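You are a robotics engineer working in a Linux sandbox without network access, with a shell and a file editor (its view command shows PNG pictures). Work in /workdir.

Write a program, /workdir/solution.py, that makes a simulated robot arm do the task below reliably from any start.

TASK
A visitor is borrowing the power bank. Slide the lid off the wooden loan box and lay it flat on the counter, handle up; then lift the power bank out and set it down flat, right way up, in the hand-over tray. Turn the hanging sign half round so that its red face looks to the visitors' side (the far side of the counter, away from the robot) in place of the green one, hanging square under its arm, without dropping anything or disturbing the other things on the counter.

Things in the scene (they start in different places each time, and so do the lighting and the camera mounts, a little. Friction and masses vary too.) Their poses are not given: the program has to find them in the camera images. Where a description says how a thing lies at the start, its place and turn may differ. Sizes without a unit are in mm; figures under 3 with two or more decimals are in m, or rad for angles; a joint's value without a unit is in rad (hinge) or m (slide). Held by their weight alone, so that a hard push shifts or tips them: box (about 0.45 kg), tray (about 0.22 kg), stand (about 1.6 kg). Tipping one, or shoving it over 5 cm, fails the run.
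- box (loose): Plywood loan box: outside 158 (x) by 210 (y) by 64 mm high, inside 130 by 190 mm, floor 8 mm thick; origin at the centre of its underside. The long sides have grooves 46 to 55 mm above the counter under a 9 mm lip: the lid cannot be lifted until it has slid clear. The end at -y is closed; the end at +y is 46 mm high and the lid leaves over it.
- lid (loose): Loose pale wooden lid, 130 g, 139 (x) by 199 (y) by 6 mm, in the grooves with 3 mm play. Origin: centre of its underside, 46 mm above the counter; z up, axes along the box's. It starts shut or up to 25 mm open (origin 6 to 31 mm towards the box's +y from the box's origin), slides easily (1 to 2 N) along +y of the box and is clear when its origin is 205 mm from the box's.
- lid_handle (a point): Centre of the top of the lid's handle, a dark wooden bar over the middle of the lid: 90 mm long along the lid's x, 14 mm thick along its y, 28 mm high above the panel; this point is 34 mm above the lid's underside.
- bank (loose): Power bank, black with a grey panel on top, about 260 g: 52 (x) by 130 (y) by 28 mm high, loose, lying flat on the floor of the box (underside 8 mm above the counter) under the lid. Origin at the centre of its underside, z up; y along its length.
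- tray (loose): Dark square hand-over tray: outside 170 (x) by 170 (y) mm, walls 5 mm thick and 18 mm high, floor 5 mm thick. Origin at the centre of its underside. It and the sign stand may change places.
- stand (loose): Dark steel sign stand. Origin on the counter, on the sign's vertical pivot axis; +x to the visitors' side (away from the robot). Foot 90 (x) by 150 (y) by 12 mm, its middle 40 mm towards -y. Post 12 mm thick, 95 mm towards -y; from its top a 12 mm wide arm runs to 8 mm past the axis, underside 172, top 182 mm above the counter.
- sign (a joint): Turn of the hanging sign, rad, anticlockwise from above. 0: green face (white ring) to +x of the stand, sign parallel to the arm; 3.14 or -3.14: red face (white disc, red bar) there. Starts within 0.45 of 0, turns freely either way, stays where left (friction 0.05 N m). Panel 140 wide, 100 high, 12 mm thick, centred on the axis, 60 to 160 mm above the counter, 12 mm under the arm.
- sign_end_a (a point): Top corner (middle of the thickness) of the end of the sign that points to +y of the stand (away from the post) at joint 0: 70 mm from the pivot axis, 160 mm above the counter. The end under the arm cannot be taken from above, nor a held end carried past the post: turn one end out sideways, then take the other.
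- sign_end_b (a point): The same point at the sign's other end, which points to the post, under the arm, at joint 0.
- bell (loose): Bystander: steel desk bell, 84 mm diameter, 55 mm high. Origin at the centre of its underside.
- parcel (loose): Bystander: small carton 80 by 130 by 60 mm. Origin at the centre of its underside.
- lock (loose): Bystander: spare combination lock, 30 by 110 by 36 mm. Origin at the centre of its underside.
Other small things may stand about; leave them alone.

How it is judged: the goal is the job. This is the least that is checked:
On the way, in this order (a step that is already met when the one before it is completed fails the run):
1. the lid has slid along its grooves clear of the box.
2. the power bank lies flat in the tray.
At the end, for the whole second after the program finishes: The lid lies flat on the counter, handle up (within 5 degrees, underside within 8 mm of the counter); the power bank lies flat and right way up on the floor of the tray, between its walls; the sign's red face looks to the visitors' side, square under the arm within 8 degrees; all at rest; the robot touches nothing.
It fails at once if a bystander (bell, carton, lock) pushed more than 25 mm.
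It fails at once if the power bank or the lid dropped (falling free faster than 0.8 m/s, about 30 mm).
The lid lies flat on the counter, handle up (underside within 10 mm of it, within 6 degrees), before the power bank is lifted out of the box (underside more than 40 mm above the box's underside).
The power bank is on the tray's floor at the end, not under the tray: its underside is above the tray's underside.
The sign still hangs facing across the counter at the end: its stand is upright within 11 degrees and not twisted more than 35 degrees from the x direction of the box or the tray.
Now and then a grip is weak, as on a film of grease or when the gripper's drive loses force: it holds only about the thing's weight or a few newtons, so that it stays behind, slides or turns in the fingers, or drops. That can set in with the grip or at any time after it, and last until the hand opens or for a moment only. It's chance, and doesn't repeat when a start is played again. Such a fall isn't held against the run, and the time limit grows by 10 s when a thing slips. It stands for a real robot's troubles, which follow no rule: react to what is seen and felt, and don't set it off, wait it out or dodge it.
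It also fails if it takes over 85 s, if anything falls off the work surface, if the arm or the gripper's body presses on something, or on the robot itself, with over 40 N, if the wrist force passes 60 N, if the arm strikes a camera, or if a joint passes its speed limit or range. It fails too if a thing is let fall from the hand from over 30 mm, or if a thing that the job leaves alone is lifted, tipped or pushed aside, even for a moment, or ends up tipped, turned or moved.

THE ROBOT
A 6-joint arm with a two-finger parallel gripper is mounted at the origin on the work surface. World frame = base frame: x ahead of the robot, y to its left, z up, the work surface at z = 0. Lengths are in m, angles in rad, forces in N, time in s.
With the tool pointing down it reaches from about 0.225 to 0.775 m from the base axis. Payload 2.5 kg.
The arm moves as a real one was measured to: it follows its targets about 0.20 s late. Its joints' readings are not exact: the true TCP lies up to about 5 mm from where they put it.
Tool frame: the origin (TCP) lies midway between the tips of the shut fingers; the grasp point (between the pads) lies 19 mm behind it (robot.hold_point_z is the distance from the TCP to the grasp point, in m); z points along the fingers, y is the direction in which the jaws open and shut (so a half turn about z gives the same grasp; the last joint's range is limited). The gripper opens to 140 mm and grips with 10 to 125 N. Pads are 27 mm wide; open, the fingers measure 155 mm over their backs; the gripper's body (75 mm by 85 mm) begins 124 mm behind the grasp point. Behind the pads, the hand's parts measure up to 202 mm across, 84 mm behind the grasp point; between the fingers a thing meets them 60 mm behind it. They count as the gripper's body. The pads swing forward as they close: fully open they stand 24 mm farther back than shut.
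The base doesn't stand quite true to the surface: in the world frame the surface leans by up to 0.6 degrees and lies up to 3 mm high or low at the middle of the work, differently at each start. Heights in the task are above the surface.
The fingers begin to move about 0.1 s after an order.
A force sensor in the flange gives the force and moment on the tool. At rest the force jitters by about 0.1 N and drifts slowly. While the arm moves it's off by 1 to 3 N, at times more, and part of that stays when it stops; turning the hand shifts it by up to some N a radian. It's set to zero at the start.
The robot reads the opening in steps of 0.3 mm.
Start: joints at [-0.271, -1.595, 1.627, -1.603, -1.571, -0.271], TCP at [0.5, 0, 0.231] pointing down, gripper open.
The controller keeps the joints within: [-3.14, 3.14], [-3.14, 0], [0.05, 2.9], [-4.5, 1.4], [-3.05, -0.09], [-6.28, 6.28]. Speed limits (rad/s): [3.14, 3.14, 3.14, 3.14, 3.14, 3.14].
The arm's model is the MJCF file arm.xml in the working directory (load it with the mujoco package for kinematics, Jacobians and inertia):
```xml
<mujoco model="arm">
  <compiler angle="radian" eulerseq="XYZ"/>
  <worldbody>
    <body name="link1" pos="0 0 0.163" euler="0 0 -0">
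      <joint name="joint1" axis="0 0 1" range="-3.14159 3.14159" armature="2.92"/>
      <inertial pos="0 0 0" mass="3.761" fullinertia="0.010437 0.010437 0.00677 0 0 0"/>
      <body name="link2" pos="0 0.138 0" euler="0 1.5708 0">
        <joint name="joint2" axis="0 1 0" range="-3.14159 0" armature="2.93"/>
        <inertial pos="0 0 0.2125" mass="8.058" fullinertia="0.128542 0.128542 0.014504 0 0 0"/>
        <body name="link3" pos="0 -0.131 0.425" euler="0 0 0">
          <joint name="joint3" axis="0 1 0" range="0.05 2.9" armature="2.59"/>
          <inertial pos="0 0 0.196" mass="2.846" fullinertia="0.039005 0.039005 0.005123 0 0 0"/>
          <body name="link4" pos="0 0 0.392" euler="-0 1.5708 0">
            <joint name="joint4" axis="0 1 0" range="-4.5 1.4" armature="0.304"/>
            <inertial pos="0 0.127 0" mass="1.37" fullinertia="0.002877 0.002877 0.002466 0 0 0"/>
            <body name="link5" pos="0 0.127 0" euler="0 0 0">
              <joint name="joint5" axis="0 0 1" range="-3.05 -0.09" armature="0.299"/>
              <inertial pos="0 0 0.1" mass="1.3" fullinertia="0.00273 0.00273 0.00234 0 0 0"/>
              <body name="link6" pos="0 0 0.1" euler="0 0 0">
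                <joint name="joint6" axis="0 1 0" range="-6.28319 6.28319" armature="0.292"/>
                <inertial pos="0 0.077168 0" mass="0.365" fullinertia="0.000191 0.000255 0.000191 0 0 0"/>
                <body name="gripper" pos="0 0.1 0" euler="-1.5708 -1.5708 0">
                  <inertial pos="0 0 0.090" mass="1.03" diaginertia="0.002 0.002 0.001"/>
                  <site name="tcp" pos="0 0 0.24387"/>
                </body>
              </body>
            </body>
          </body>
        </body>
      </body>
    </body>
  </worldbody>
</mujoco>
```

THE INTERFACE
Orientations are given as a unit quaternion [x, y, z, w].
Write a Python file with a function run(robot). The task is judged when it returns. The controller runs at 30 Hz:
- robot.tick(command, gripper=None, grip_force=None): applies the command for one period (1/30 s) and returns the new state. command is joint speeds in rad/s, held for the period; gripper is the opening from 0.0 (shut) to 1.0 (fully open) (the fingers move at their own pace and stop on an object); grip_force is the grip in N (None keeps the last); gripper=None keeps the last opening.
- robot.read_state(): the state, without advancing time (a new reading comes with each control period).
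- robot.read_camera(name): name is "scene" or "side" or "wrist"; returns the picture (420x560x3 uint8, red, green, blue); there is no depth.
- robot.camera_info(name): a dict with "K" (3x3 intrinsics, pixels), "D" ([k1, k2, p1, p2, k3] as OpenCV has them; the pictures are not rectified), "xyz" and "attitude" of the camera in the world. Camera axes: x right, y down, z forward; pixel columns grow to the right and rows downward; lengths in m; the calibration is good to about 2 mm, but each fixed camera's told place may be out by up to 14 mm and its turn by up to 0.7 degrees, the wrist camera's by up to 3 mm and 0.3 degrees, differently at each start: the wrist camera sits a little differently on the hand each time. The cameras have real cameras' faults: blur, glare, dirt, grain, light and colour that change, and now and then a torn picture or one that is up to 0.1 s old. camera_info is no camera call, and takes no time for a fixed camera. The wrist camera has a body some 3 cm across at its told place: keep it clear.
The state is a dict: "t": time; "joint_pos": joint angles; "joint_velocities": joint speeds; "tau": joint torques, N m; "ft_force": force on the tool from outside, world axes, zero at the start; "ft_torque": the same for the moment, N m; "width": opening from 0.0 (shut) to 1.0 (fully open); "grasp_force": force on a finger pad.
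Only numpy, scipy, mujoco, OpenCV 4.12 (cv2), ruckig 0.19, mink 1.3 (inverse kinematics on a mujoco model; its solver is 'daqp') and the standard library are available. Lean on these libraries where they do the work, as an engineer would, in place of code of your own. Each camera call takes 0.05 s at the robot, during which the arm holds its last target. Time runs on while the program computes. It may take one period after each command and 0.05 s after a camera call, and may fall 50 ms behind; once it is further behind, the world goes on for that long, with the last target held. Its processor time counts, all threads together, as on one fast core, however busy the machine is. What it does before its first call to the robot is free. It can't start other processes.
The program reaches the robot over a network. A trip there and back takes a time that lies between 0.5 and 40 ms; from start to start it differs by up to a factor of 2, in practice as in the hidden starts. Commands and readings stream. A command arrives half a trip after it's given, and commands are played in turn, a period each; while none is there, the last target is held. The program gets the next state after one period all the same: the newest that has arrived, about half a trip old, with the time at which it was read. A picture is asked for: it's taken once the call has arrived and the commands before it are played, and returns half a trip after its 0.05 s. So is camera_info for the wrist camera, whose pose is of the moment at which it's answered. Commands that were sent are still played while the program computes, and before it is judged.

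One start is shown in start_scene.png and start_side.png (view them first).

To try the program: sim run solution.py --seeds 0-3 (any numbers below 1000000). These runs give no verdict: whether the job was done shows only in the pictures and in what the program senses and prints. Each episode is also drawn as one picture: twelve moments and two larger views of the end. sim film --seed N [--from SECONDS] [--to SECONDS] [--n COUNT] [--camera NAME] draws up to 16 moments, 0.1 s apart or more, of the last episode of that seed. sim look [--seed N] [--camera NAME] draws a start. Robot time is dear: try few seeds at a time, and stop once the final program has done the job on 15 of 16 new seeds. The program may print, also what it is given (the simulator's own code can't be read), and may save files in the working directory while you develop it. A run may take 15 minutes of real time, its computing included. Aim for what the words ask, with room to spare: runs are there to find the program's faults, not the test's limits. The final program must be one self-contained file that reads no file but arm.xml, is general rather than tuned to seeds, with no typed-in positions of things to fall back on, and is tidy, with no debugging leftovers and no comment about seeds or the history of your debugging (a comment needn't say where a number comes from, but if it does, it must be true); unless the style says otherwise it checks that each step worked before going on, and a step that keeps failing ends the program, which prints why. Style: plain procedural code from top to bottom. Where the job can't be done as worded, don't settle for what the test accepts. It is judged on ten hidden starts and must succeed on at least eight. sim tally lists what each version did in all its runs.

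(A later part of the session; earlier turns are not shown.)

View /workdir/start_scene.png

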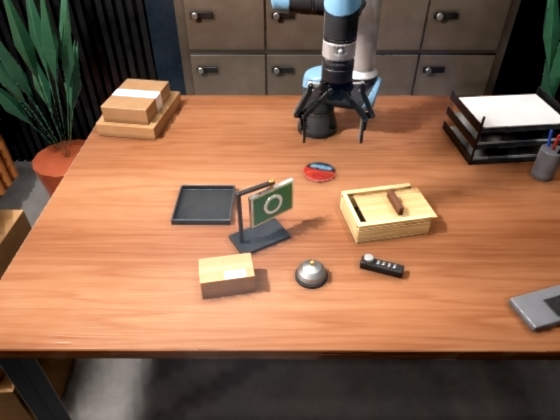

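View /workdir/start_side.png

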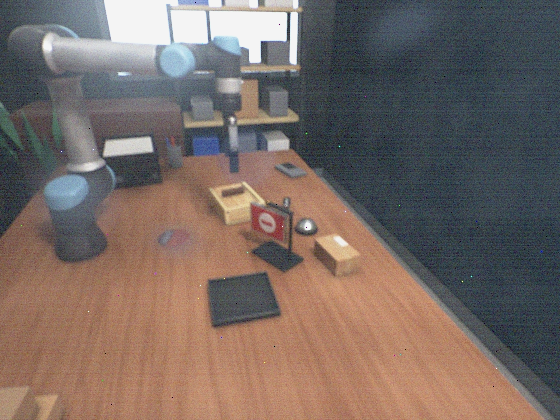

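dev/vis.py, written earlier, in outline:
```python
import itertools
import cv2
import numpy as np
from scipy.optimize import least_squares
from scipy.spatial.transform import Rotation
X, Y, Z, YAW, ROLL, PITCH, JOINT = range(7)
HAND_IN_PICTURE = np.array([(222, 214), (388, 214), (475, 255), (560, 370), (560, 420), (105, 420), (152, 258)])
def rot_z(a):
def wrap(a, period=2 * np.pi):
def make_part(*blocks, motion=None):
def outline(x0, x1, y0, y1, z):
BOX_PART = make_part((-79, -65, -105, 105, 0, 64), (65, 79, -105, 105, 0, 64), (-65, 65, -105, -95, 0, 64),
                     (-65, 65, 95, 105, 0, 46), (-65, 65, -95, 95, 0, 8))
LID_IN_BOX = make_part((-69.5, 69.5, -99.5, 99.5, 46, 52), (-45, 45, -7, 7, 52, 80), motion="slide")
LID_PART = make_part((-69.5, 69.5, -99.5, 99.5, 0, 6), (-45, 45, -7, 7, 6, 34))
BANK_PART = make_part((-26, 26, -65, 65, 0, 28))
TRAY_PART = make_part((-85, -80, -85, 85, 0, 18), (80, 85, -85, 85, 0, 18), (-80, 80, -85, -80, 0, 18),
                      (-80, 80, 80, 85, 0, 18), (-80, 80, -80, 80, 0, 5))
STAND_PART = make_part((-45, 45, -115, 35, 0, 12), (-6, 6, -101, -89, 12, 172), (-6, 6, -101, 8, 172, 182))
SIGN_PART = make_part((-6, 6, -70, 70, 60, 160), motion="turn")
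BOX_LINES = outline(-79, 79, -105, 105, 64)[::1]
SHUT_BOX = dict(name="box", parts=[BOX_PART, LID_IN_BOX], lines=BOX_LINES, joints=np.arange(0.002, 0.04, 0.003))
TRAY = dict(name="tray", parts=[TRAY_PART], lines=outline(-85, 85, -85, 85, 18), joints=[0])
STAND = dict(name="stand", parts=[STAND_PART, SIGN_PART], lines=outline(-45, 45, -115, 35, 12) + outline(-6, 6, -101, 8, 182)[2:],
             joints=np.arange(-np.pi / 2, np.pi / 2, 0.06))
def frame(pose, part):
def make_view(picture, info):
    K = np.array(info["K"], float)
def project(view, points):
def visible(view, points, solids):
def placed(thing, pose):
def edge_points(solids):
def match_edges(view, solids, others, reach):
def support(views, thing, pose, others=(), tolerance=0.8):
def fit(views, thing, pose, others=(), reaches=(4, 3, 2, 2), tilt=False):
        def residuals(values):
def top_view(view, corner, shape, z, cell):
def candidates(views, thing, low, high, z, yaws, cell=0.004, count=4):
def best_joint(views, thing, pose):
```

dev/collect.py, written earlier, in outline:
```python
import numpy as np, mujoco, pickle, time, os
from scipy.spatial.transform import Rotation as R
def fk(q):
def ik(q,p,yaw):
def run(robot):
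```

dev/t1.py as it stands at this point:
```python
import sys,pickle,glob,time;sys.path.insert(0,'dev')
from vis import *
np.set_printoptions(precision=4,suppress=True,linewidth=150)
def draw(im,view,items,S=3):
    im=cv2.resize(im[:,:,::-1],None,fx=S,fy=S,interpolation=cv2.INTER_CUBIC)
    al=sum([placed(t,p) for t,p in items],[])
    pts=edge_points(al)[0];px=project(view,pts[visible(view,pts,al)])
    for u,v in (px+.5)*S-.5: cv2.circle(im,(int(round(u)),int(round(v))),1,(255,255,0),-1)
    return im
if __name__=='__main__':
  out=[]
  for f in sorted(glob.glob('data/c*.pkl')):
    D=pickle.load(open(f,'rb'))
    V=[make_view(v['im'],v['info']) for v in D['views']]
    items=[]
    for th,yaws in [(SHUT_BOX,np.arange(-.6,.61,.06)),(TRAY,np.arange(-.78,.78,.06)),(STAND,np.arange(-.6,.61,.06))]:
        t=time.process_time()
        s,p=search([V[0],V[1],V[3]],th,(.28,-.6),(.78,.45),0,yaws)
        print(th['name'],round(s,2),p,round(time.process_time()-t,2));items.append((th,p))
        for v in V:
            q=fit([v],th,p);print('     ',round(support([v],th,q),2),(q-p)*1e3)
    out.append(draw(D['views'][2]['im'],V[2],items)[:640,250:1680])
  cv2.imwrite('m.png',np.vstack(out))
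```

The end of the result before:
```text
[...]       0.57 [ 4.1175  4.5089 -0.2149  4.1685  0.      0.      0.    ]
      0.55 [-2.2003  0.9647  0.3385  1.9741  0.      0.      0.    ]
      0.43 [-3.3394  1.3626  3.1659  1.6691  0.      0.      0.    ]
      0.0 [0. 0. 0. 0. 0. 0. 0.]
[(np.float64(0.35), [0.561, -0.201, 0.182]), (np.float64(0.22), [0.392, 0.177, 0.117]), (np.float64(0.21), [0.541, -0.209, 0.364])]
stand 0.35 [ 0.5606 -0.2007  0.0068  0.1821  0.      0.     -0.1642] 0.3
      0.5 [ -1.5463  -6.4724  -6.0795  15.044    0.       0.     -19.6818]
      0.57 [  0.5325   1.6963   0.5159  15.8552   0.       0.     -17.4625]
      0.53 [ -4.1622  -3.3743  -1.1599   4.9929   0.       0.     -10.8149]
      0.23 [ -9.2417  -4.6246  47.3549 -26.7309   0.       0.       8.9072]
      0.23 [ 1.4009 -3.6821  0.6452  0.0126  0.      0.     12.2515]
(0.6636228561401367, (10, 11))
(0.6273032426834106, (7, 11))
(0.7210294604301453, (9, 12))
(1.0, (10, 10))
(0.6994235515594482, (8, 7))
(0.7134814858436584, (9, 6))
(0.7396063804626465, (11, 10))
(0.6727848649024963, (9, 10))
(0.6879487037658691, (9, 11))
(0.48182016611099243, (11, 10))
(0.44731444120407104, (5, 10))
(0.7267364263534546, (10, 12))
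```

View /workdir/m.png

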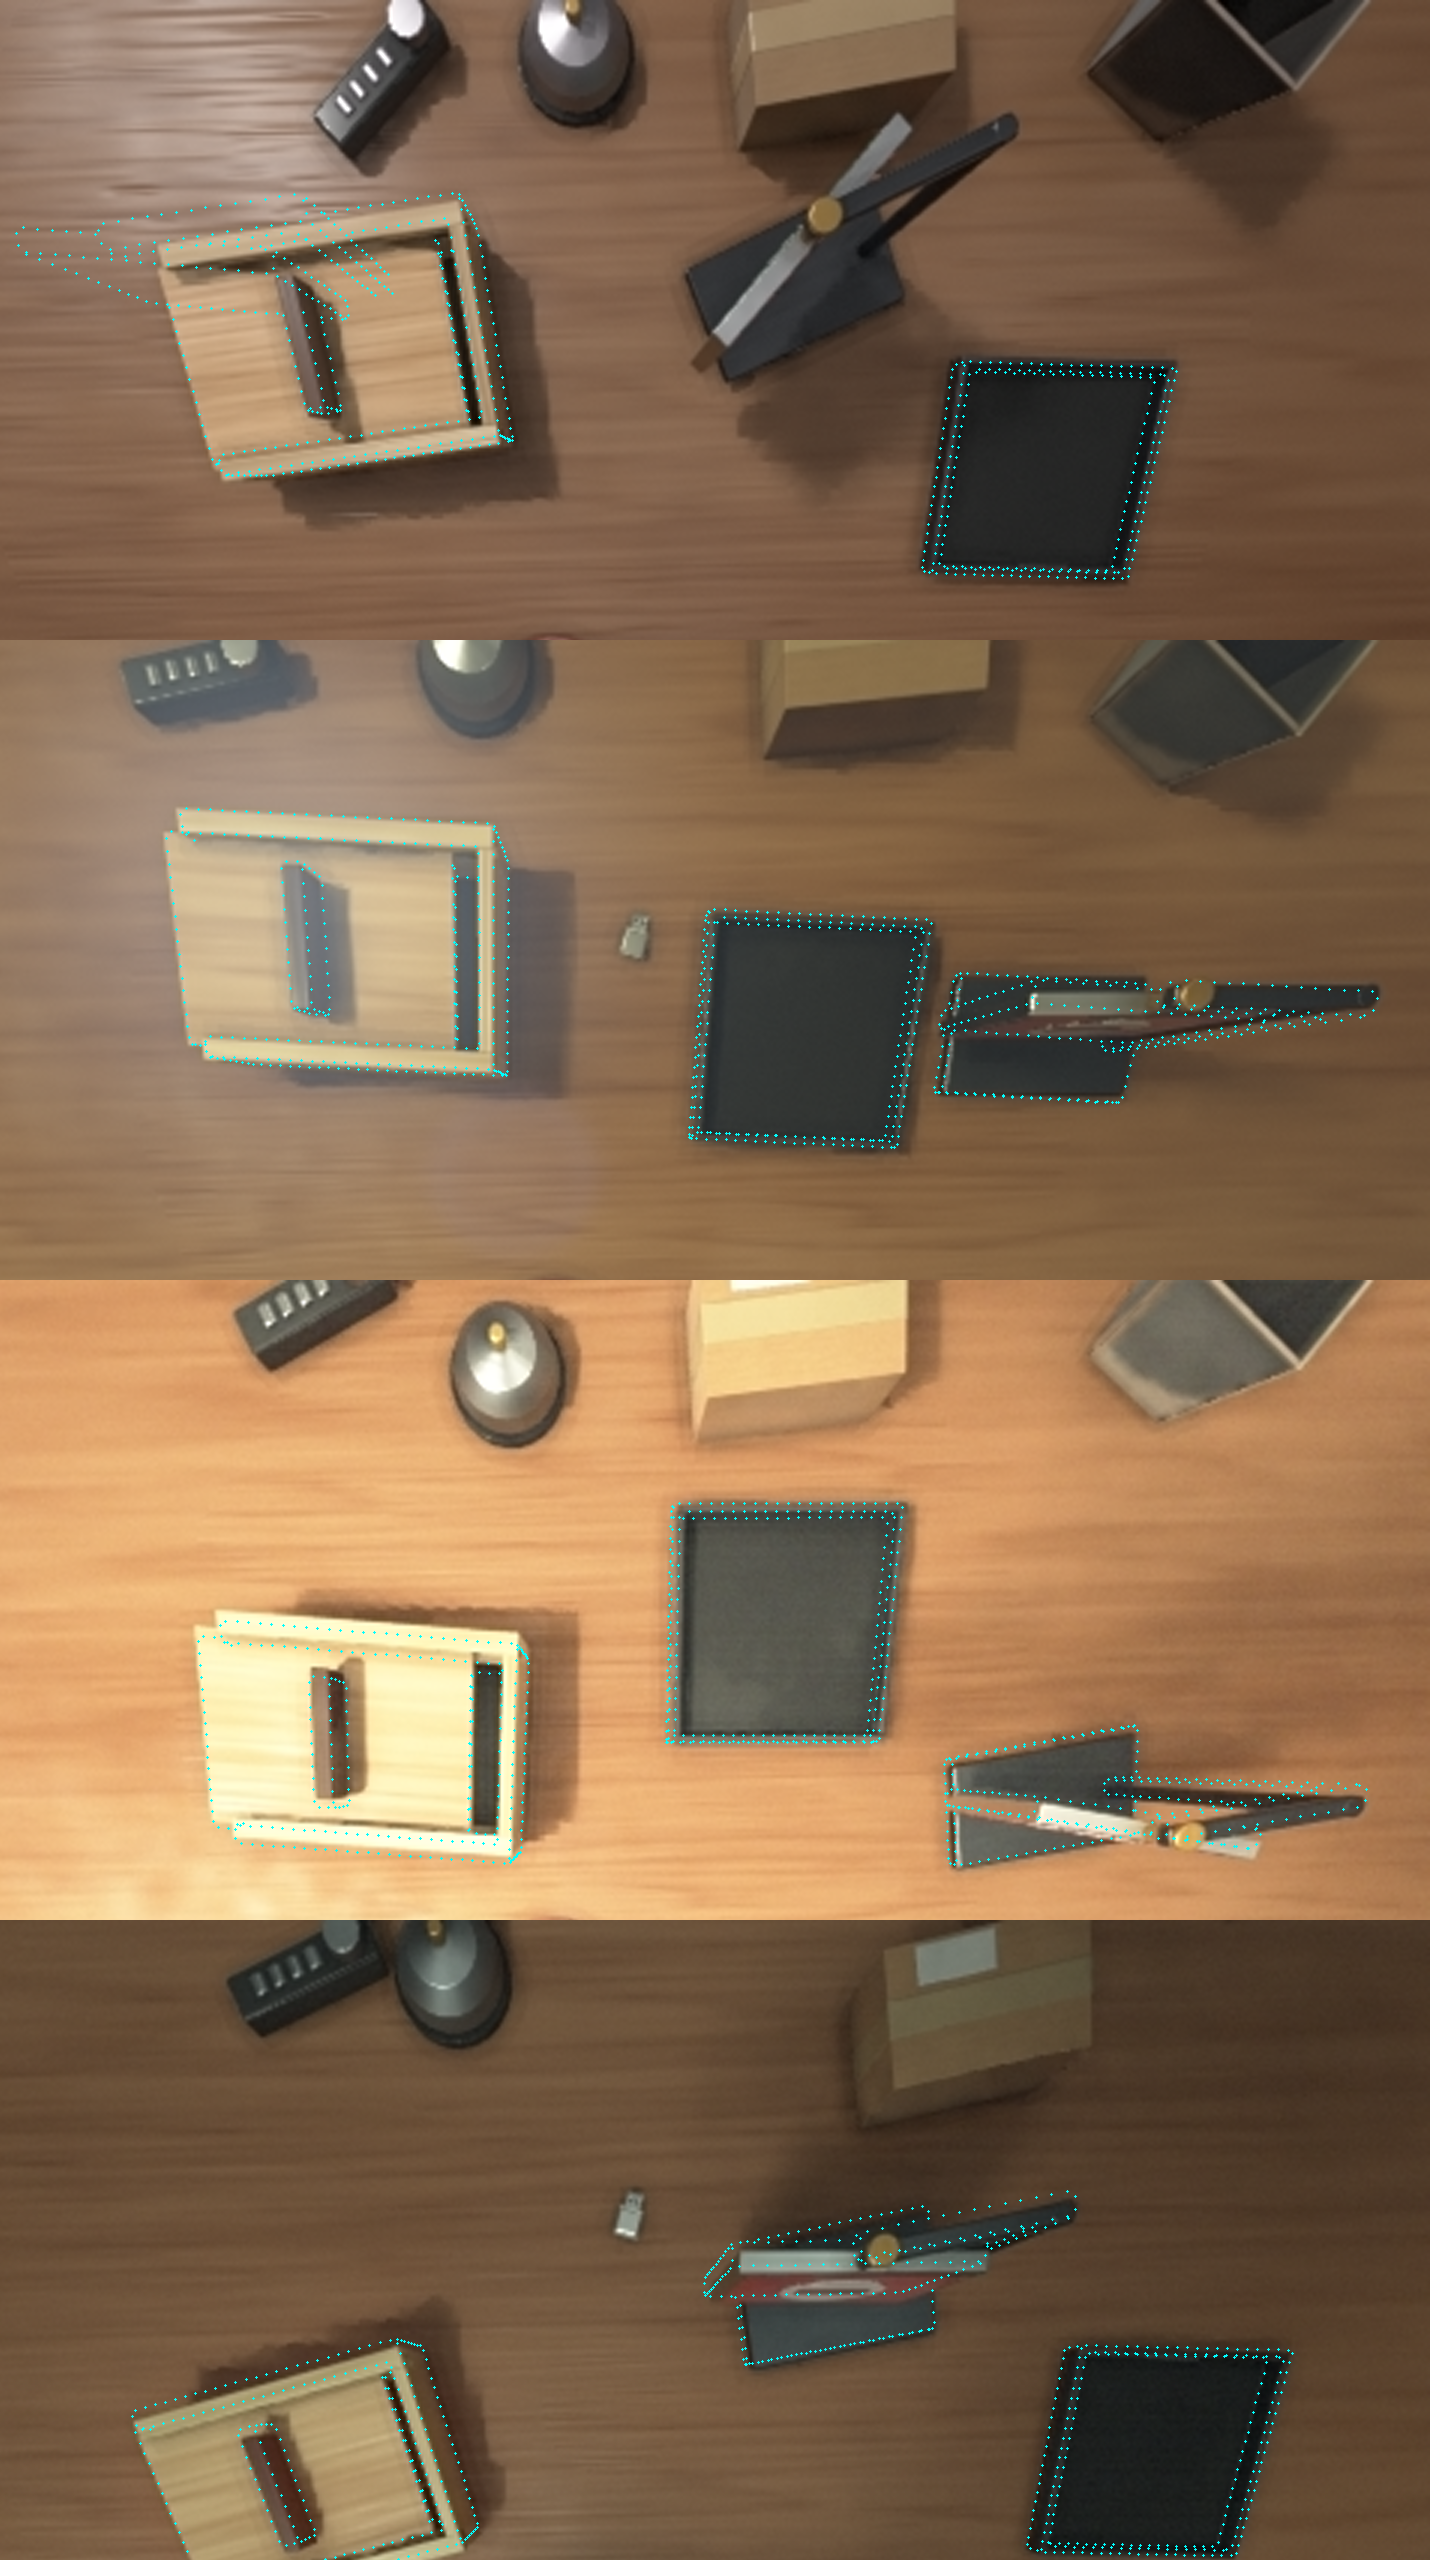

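```bash
cd /workdir; cat > dev/t2.py <<'E'
import sys,pickle,glob,time;sys.path.insert(0,'dev')
from vis import *
import vis
from t1 import draw
np.set_printoptions(precision=4,suppress=True,linewidth=170)
def project(view,points):
    c=(points-view['eye'])@view['R'];xy=c[...,:2]/c[...,2:];r2=(xy**2).sum(-1,keepdims=True)
    return xy*(1+view['k']*np.minimum(r2,4))*view['f']+view['pp']
vis.project=project
def setcal(V,D,c):
    for v,d in zip(V,D['views']):
        R=Rotation.from_quat(d['info']['attitude']).as_matrix();K=d['info']['K']
        v['R']=R@Rotation.from_rotvec(c[3:6]).as_matrix();v['eye']=d['info']['xyz']+R@c[:3];v['f']=np.diag(K)[:2]*(1+c[6]);v['k']=c[7];v['pp']=K[:2,2]+c[8:10]
init=[[(.578,.133,.128,.017),(.488,-.425,-.025,0),(.585,-.21,.4,.45)],
[(.601,.124,-.047,.024),(.548,-.22,-.044,0),(.547,-.374,0,0)],
[(.497,.113,-.07,.029),(.583,-.196,.005,0),(.444,-.388,.177,-.32)],
[(.42,.175,.256,.017),(.437,-.523,-.02,0),(.56,-.2,.195,-.18)]]
out=[]
for f,I in zip(sorted(glob.glob('data/c*.pkl')),init):
  D=pickle.load(open(f,'rb'));print(D['views'][0]['info']['D']*1e4)
  V=[make_view(v['im'],v['info']) for v in D['views']];T=[SHUT_BOX,TRAY,STAND]
  for name,sc in [('mount',[.002]*3+[.004]*3+[1e-6,1e-6,1e-4,1e-4]),('all',[.003]*3+[.02]*3+[.02,.02,3,3])]:
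    x=np.r_[np.zeros(10),np.array([(a,b,0,c,0,0,d) for a,b,c,d in I]).ravel()];x0=x.copy()
    sig=np.r_[sc,np.tile([.02,.02,.005,.1,.007,.007,.1],3)]
    for reach in (5,5,4,4,3,3,2,2):
        setcal(V,D,x);P=x[10:].reshape(3,7)
        M=[[match_edges(v,placed(t,p),[],reach) for v in V] for t,p in zip(T,P)]
        def res(x):
            setcal(V,D,x);r=[(x-x0)/sig]
            for t,p,m in zip(T,x[10:].reshape(3,7),M):
                pts=edge_points(placed(t,p))[0]
                r+=[np.sqrt(s)*(((project(v,pts[i])-px)*n).sum(1)-o) for v,(i,px,n,o,s) in zip(V,m)]
            return np.concatenate(r)
        x=least_squares(res,x,loss='soft_l1',f_scale=reach/5,x_scale=sig,max_nfev=6).x
    setcal(V,D,x);P=x[10:].reshape(3,7)
    print(name,x[:10],[round(float(support(V,t,p)),2) for t,p in zip(T,P)]);print(P)
  out.append(draw(D['views'][2]['im'],V[2],list(zip(T,P)))[:640,250:1680])
cv2.imwrite('m.png',np.vstack(out))
E
OMP_NUM_THREADS=1 python dev/t2.py
```

```text
[0. 0. 0. 0. 0.]
mount [ 0.0028 -0.0015 -0.0005  0.     -0.0068  0.0195 -0.     -0.      0.      0.    ] [0.75, 0.51, 0.12]
[[ 0.5799  0.1305 -0.0017  0.1042  0.0111 -0.0272  0.0171]
 [ 0.4838 -0.4285 -0.0079 -0.0385 -0.0096 -0.0084 -0.    ]
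 [ 0.5835 -0.2099  0.0066  0.3581 -0.0111 -0.0014  0.3948]]
all [ 0.0022 -0.0018 -0.0003 -0.0025 -0.0031  0.0196 -0.0002 -0.0053  0.5529  0.1604] [0.75, 0.54, 0.12]
[[ 0.5798  0.1308 -0.0009  0.1039  0.0132 -0.0325  0.0171]
 [ 0.484  -0.4265 -0.0019 -0.0368 -0.0136 -0.0091 -0.    ]
 [ 0.5832 -0.209   0.0095  0.3686 -0.0048 -0.0023  0.3892]]
[0. 0. 0. 0. 0.]
mount [ 0.0028 -0.0031 -0.0004  0.0009 -0.0104  0.0166 -0.     -0.      0.      0.    ] [0.71, 0.44, 0.53]
[[ 0.6077  0.1232 -0.0002 -0.0692  0.0082 -0.0238  0.0248]
 [ 0.5473 -0.221   0.001  -0.0605 -0.0104 -0.0382 -0.    ]
 [ 0.5442 -0.3749 -0.0057 -0.0215  0.0078 -0.002   0.0094]]
all [ 0.0045 -0.0033 -0.0006 -0.0064 -0.0049  0.0187 -0.0017 -0.0048  2.0839  1.4784] [0.7, 0.47, 0.52]
[[ 0.6083  0.123  -0.0008 -0.0707  0.0086 -0.0235  0.0248]
 [ 0.5475 -0.2208  0.0015 -0.06   -0.0041 -0.0134 -0.    ]
 [ 0.5446 -0.3761 -0.0013 -0.0221  0.0006 -0.0044  0.01  ]]
[0. 0. 0. 0. 0.]
mount [ 0.0013 -0.0032  0.0003  0.001  -0.0036  0.0218 -0.     -0.      0.      0.    ] [0.73, 0.48, 0.57]
[[ 0.5039  0.1112  0.0027 -0.0909  0.0105  0.0044  0.0289]
 [ 0.5816 -0.2021  0.0032 -0.0097  0.0108 -0.036   0.    ]
 [ 0.4358 -0.3915 -0.0003  0.1564  0.0141 -0.0098 -0.3391]]
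all [ 0.0023 -0.0014  0.0021 -0.0073 -0.0014  0.0225 -0.0015 -0.0048  0.9026  2.9232] [0.73, 0.48, 0.57]
[[ 0.5044  0.111   0.0011 -0.0915  0.0152  0.0053  0.0289]
 [ 0.582  -0.2024  0.0022 -0.0117  0.0007 -0.0225  0.    ]
 [ 0.4372 -0.3918  0.0011  0.156   0.0067 -0.0133 -0.3376]]
[0. 0. 0. 0. 0.]
mount [-0.0087 -0.0013 -0.0003  0.0065 -0.006   0.0225  0.     -0.     -0.      0.    ] [0.72, 0.53, 0.45]
[[ 0.4257  0.1859 -0.0016  0.2347  0.0099  0.0006  0.017 ]
 [ 0.4272 -0.5145 -0.0003 -0.0504 -0.0153  0.0033 -0.    ]
 [ 0.5568 -0.1974  0.0007  0.1686  0.01    0.0021 -0.1792]]
all [-0.0148 -0.0001 -0.0007 -0.0131 -0.0038  0.023   0.0043 -0.0043 -4.5551  4.6508] [0.72, 0.55, 0.45]
[[ 0.4246  0.1801 -0.0037  0.2344  0.0109  0.0108  0.0171]
 [ 0.4269 -0.5187  0.0028 -0.0516 -0.015   0.0259 -0.    ]
 [ 0.5557 -0.2032 -0.0021  0.1708 -0.0085  0.0073 -0.1807]]
```

```bash
cd /workdir; cat > dev/t3.py <<'E'
import sys,pickle,glob,time;sys.path.insert(0,'dev')
from vis import *
from collect import fk
from t1 import draw
np.set_printoptions(precision=4,suppress=True,linewidth=170)
def setcal(V,D,c):
    for v,d in zip(V,D['views']):
        R=Rotation.from_quat(d['info']['attitude']).as_matrix();K=d['info']['K'];q=d['s']['joint_pos']
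        p,Rt=fk(q);mp=Rt.T@(d['info']['xyz']-p);mR=Rt.T@R
        p,Rt=fk(q+c[6:12])
        v['P']=K@(Rt@mR@Rotation.from_rotvec(c[3:6]).as_matrix()).T;v['eye']=p+Rt@(mp+c[:3])
init=[[(.58,.131,.104,.017),(.484,-.427,-.037,0),None],
[(.607,.123,-.069,.024),(.547,-.221,-.06,0),(.544,-.375,-.02,0.01)],
[(.504,.111,-.09,.029),(.582,-.202,-.01,0),(.436,-.392,.156,-.338)],
[(.425,.184,.235,.017),(.427,-.516,-.05,0),(.557,-.2,.169,-.18)]]
out=[]
for f,I in zip(sorted(glob.glob('data/c*.pkl')),init):
  D=pickle.load(open(f,'rb'))
  V=[make_view(v['im'],v['info']) for v in D['views']];T=[SHUT_BOX,TRAY,STAND]
  c0=np.zeros(12);c0[11]=.02;setcal(V,D,c0)
  s,p=search(V,STAND,(.3,-.6),(.75,0),0,np.arange(-.6,.61,.06));I[2]=p[[0,1,3,6]]
  for name,sc in [('j6',[.002]*3+[.003]*3+[1e-6]*5+[.03]),('all',[.002]*3+[.003]*3+[1e-6]+[.01]*4+[.03])]:
    x=np.r_[c0,np.array([(a,b,0,c,0,0,d) for a,b,c,d in I]).ravel()];x0=x.copy()
    sig=np.r_[sc,np.tile([.02,.02,.005,.1,1e-5,1e-5,.1],3)]
    for reach in (5,4,4,3,3,2,2):
        setcal(V,D,x);P=x[12:].reshape(3,7)
        M=[[match_edges(v,placed(t,p),[],reach) for v in V] for t,p in zip(T,P)]
        def res(x):
            setcal(V,D,x);r=[]
            for t,p,m in zip(T,x[12:].reshape(3,7),M):
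                pts=edge_points(placed(t,p))[0]
                r+=[np.sqrt(s)*(((project(v,pts[i])-px)*n).sum(1)-o) for v,(i,px,n,o,s) in zip(V,m)]
            r=np.concatenate(r);return np.r_[3*(x-x0)/sig,r/(1+(r/(reach/3))**2)**.25]
        x=least_squares(res,x,x_scale=sig,max_nfev=6).x
    setcal(V,D,x);P=x[12:].reshape(3,7)
    print(name,x[:12]*1e3,[round(float(support(V,t,p)),2) for t,p in zip(T,P)]);print(P)
    print(np.array([(fit([v],T[0],P[0])-P[0])[:4]*1e3 for v in V]).round(1).tolist())
  out.append(draw(D['views'][2]['im'],V[2],list(zip(T,P)))[:640,250:1680])
cv2.imwrite('m.png',np.vstack(out))
ims=[cv2.imread(f'pics/look_{i}.png') for i in (17,18,19,20,23,24)]
cv2.imwrite('m2.png',np.vstack([cv2.resize(i[220:285,150:480],None,fx=5,fy=5,interpolation=cv2.INTER_CUBIC) for i in ims]))
E
OMP_NUM_THREADS=1 python dev/t3.py
```

View /workdir/m2.png

```text
[(np.float64(0.51), [0.61, -0.176, 0.398]), (np.float64(0.12), [0.524, -0.395, -0.057]), (np.float64(0.25), [0.596, -0.182, 0.564])]
j6 [ 0.7246 -0.1832 -0.9111 -0.5744  0.8914  0.2344  0.      0.      0.      0.     -0.     20.834 ] [0.71, 0.51, 0.51]
[[ 0.578   0.1294 -0.0017  0.1052  0.     -0.      0.0176]
 [ 0.4829 -0.4262 -0.0031 -0.0409 -0.     -0.     -0.    ]
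 [ 0.6105 -0.176  -0.0008  0.3958 -0.     -0.      0.433 ]]
[[-0.2, 0.4, 3.4, 0.5], [-0.6, 1.7, 3.7, -0.9], [-0.6, -0.8, 3.6, -0.3], [-0.9, -2.4, 2.4, 1.2], [-0.3, -0.6, -0.2, 1.1]]
all [ 0.6505 -0.5448 -0.676   0.6061  1.3519  0.4057 -0.     -1.4548  3.63    2.6411 -1.2228 19.5882] [0.76, 0.55, 0.51]
[[ 0.5747  0.1302 -0.0009  0.1065  0.     -0.      0.017 ]
 [ 0.4805 -0.4236 -0.0025 -0.0395  0.     -0.      0.    ]
 [ 0.6077 -0.1743 -0.0008  0.3969 -0.     -0.      0.4325]]
[[0.1, 0.1, 0.5, 0.3], [-0.1, 0.1, 0.6, -0.4], [-0.3, -0.1, 0.3, -1.0], [-0.2, -0.9, 0.9, -0.1], [-0.1, 0.0, -0.3, 1.0]]
[(np.float64(0.52), [0.54, -0.377, -0.024]), (np.float64(0.36), [0.541, -0.341, -0.028]), (np.float64(0.12), [0.587, -0.182, -0.064])]
j6 [ 2.2619 -0.4839 -0.413   0.9299 -1.7282 -0.4433 -0.      0.      0.      0.     -0.     19.1307] [0.67, 0.46, 0.53]
[[ 0.6062  0.1223 -0.0005 -0.0677  0.     -0.      0.025 ]
 [ 0.547  -0.2216  0.0004 -0.0612  0.     -0.      0.    ]
 [ 0.5432 -0.3755 -0.0024 -0.0231  0.     -0.      0.0122]]
[[-0.5, 0.6, 3.2, 2.0], [-0.9, 1.7, 4.0, -1.3], [-0.4, -0.7, 2.5, -0.5], [-0.5, -1.4, 0.5, -1.1], [-0.5, -0.2, 0.3, 4.3]]
all [ 1.5028 -1.396  -0.5194  1.747  -0.4769  0.0412 -0.     -0.3221  3.6101  3.1166 -0.7965 16.4028] [0.71, 0.48, 0.52]
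[[ 0.6014  0.1238 -0.0001 -0.0653  0.     -0.      0.0244]
 [ 0.543  -0.2196  0.0006 -0.0591  0.     -0.      0.    ]
 [ 0.5403 -0.3721 -0.0038 -0.0212  0.      0.      0.0112]]
[[-0.0, 0.3, 0.2, 1.7], [0.0, -0.0, 0.3, -0.1], [-0.0, 0.1, -0.6, -1.0], [-0.0, 0.2, -0.5, -2.1], [-0.1, 0.1, -0.3, 3.3]]
[(np.float64(0.54), [0.433, -0.392, 0.163]), (np.float64(0.11), [0.62, -0.17, 0.0]), (np.float64(0.3), [0.445, -0.391, 0.024])]
j6 [ 2.3283 -0.5216  0.8333  0.8475  2.3201  0.594   0.      0.      0.      0.     -0.     21.7533] [0.71, 0.46, 0.55]
[[ 0.5037  0.1102  0.0024 -0.0905  0.      0.      0.0292]
 [ 0.5816 -0.2028  0.0029 -0.0136 -0.     -0.      0.    ]
 [ 0.4349 -0.3928 -0.0001  0.1591  0.     -0.     -0.341 ]]
[[0.2, 0.5, 4.4, 0.3], [-0.2, 2.0, 3.8, -2.1], [-0.2, -1.1, 4.2, -0.3], [-0.5, -2.3, 2.3, -0.7], [0.5, -0.7, 1.2, -2.1]]
all [ 1.4662 -0.9721  0.7718  1.5292  1.0827  0.4247  0.     -1.9553  6.2565  0.239  -3.9571 23.5288] [0.73, 0.5, 0.56]
[[ 0.4998  0.1098  0.0031 -0.0931  0.      0.      0.0287]
 [ 0.5763 -0.2026  0.0026 -0.0173  0.     -0.      0.    ]
 [ 0.4305 -0.3912 -0.0008  0.1545  0.     -0.     -0.3399]]
[[0.1, 0.6, 1.1, 0.5], [0.2, 0.3, 0.7, -0.9], [-0.3, -0.3, 0.6, -0.1], [-0.1, -0.2, 0.3, -1.2], [0.4, -0.2, -0.0, -4.3]]
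[(np.float64(0.46), [0.554, -0.209, 0.181]), (np.float64(0.21), [0.537, -0.208, 0.348]), (np.float64(0.26), [0.549, -0.158, 0.125])]
j6 [ 0.6746  0.9933 -0.1635  0.8397  0.8815  0.0373  0.      0.      0.      0.     -0.     23.1183] [0.66, 0.51, 0.48]
[[ 0.4207  0.1815 -0.0016  0.2329  0.      0.      0.0087]
 [ 0.4246 -0.5264  0.0007 -0.0448 -0.      0.     -0.    ]
 [ 0.555  -0.2107 -0.0001  0.1756  0.      0.     -0.19  ]]
[[-0.0, 1.4, 1.0, 0.5], [0.0, 1.6, 3.9, -1.2], [0.4, -1.6, 3.8, 1.2], [2.1, -10.4, 1.6, 0.3], [1.8, -4.1, 6.1, -1.8]]
all [ 1.7989  1.5702  0.2117  3.5437  1.5261  0.0161  0.     -4.2918  7.2914  0.9264 -0.6364 20.6379] [0.66, 0.55, 0.48]
[[ 0.4196  0.1796 -0.0011  0.2361  0.      0.      0.0096]
 [ 0.4249 -0.5225  0.0023 -0.0416 -0.      0.      0.    ]
 [ 0.554  -0.209   0.0001  0.178   0.      0.     -0.1888]]
[[-0.7, 2.6, -0.1, 0.1], [-0.3, 1.8, 0.8, -1.9], [-0.3, 1.0, 0.8, 0.5], [1.7, -6.7, 0.2, -0.4], [-0.0, -0.6, -0.0, 0.1]]
```

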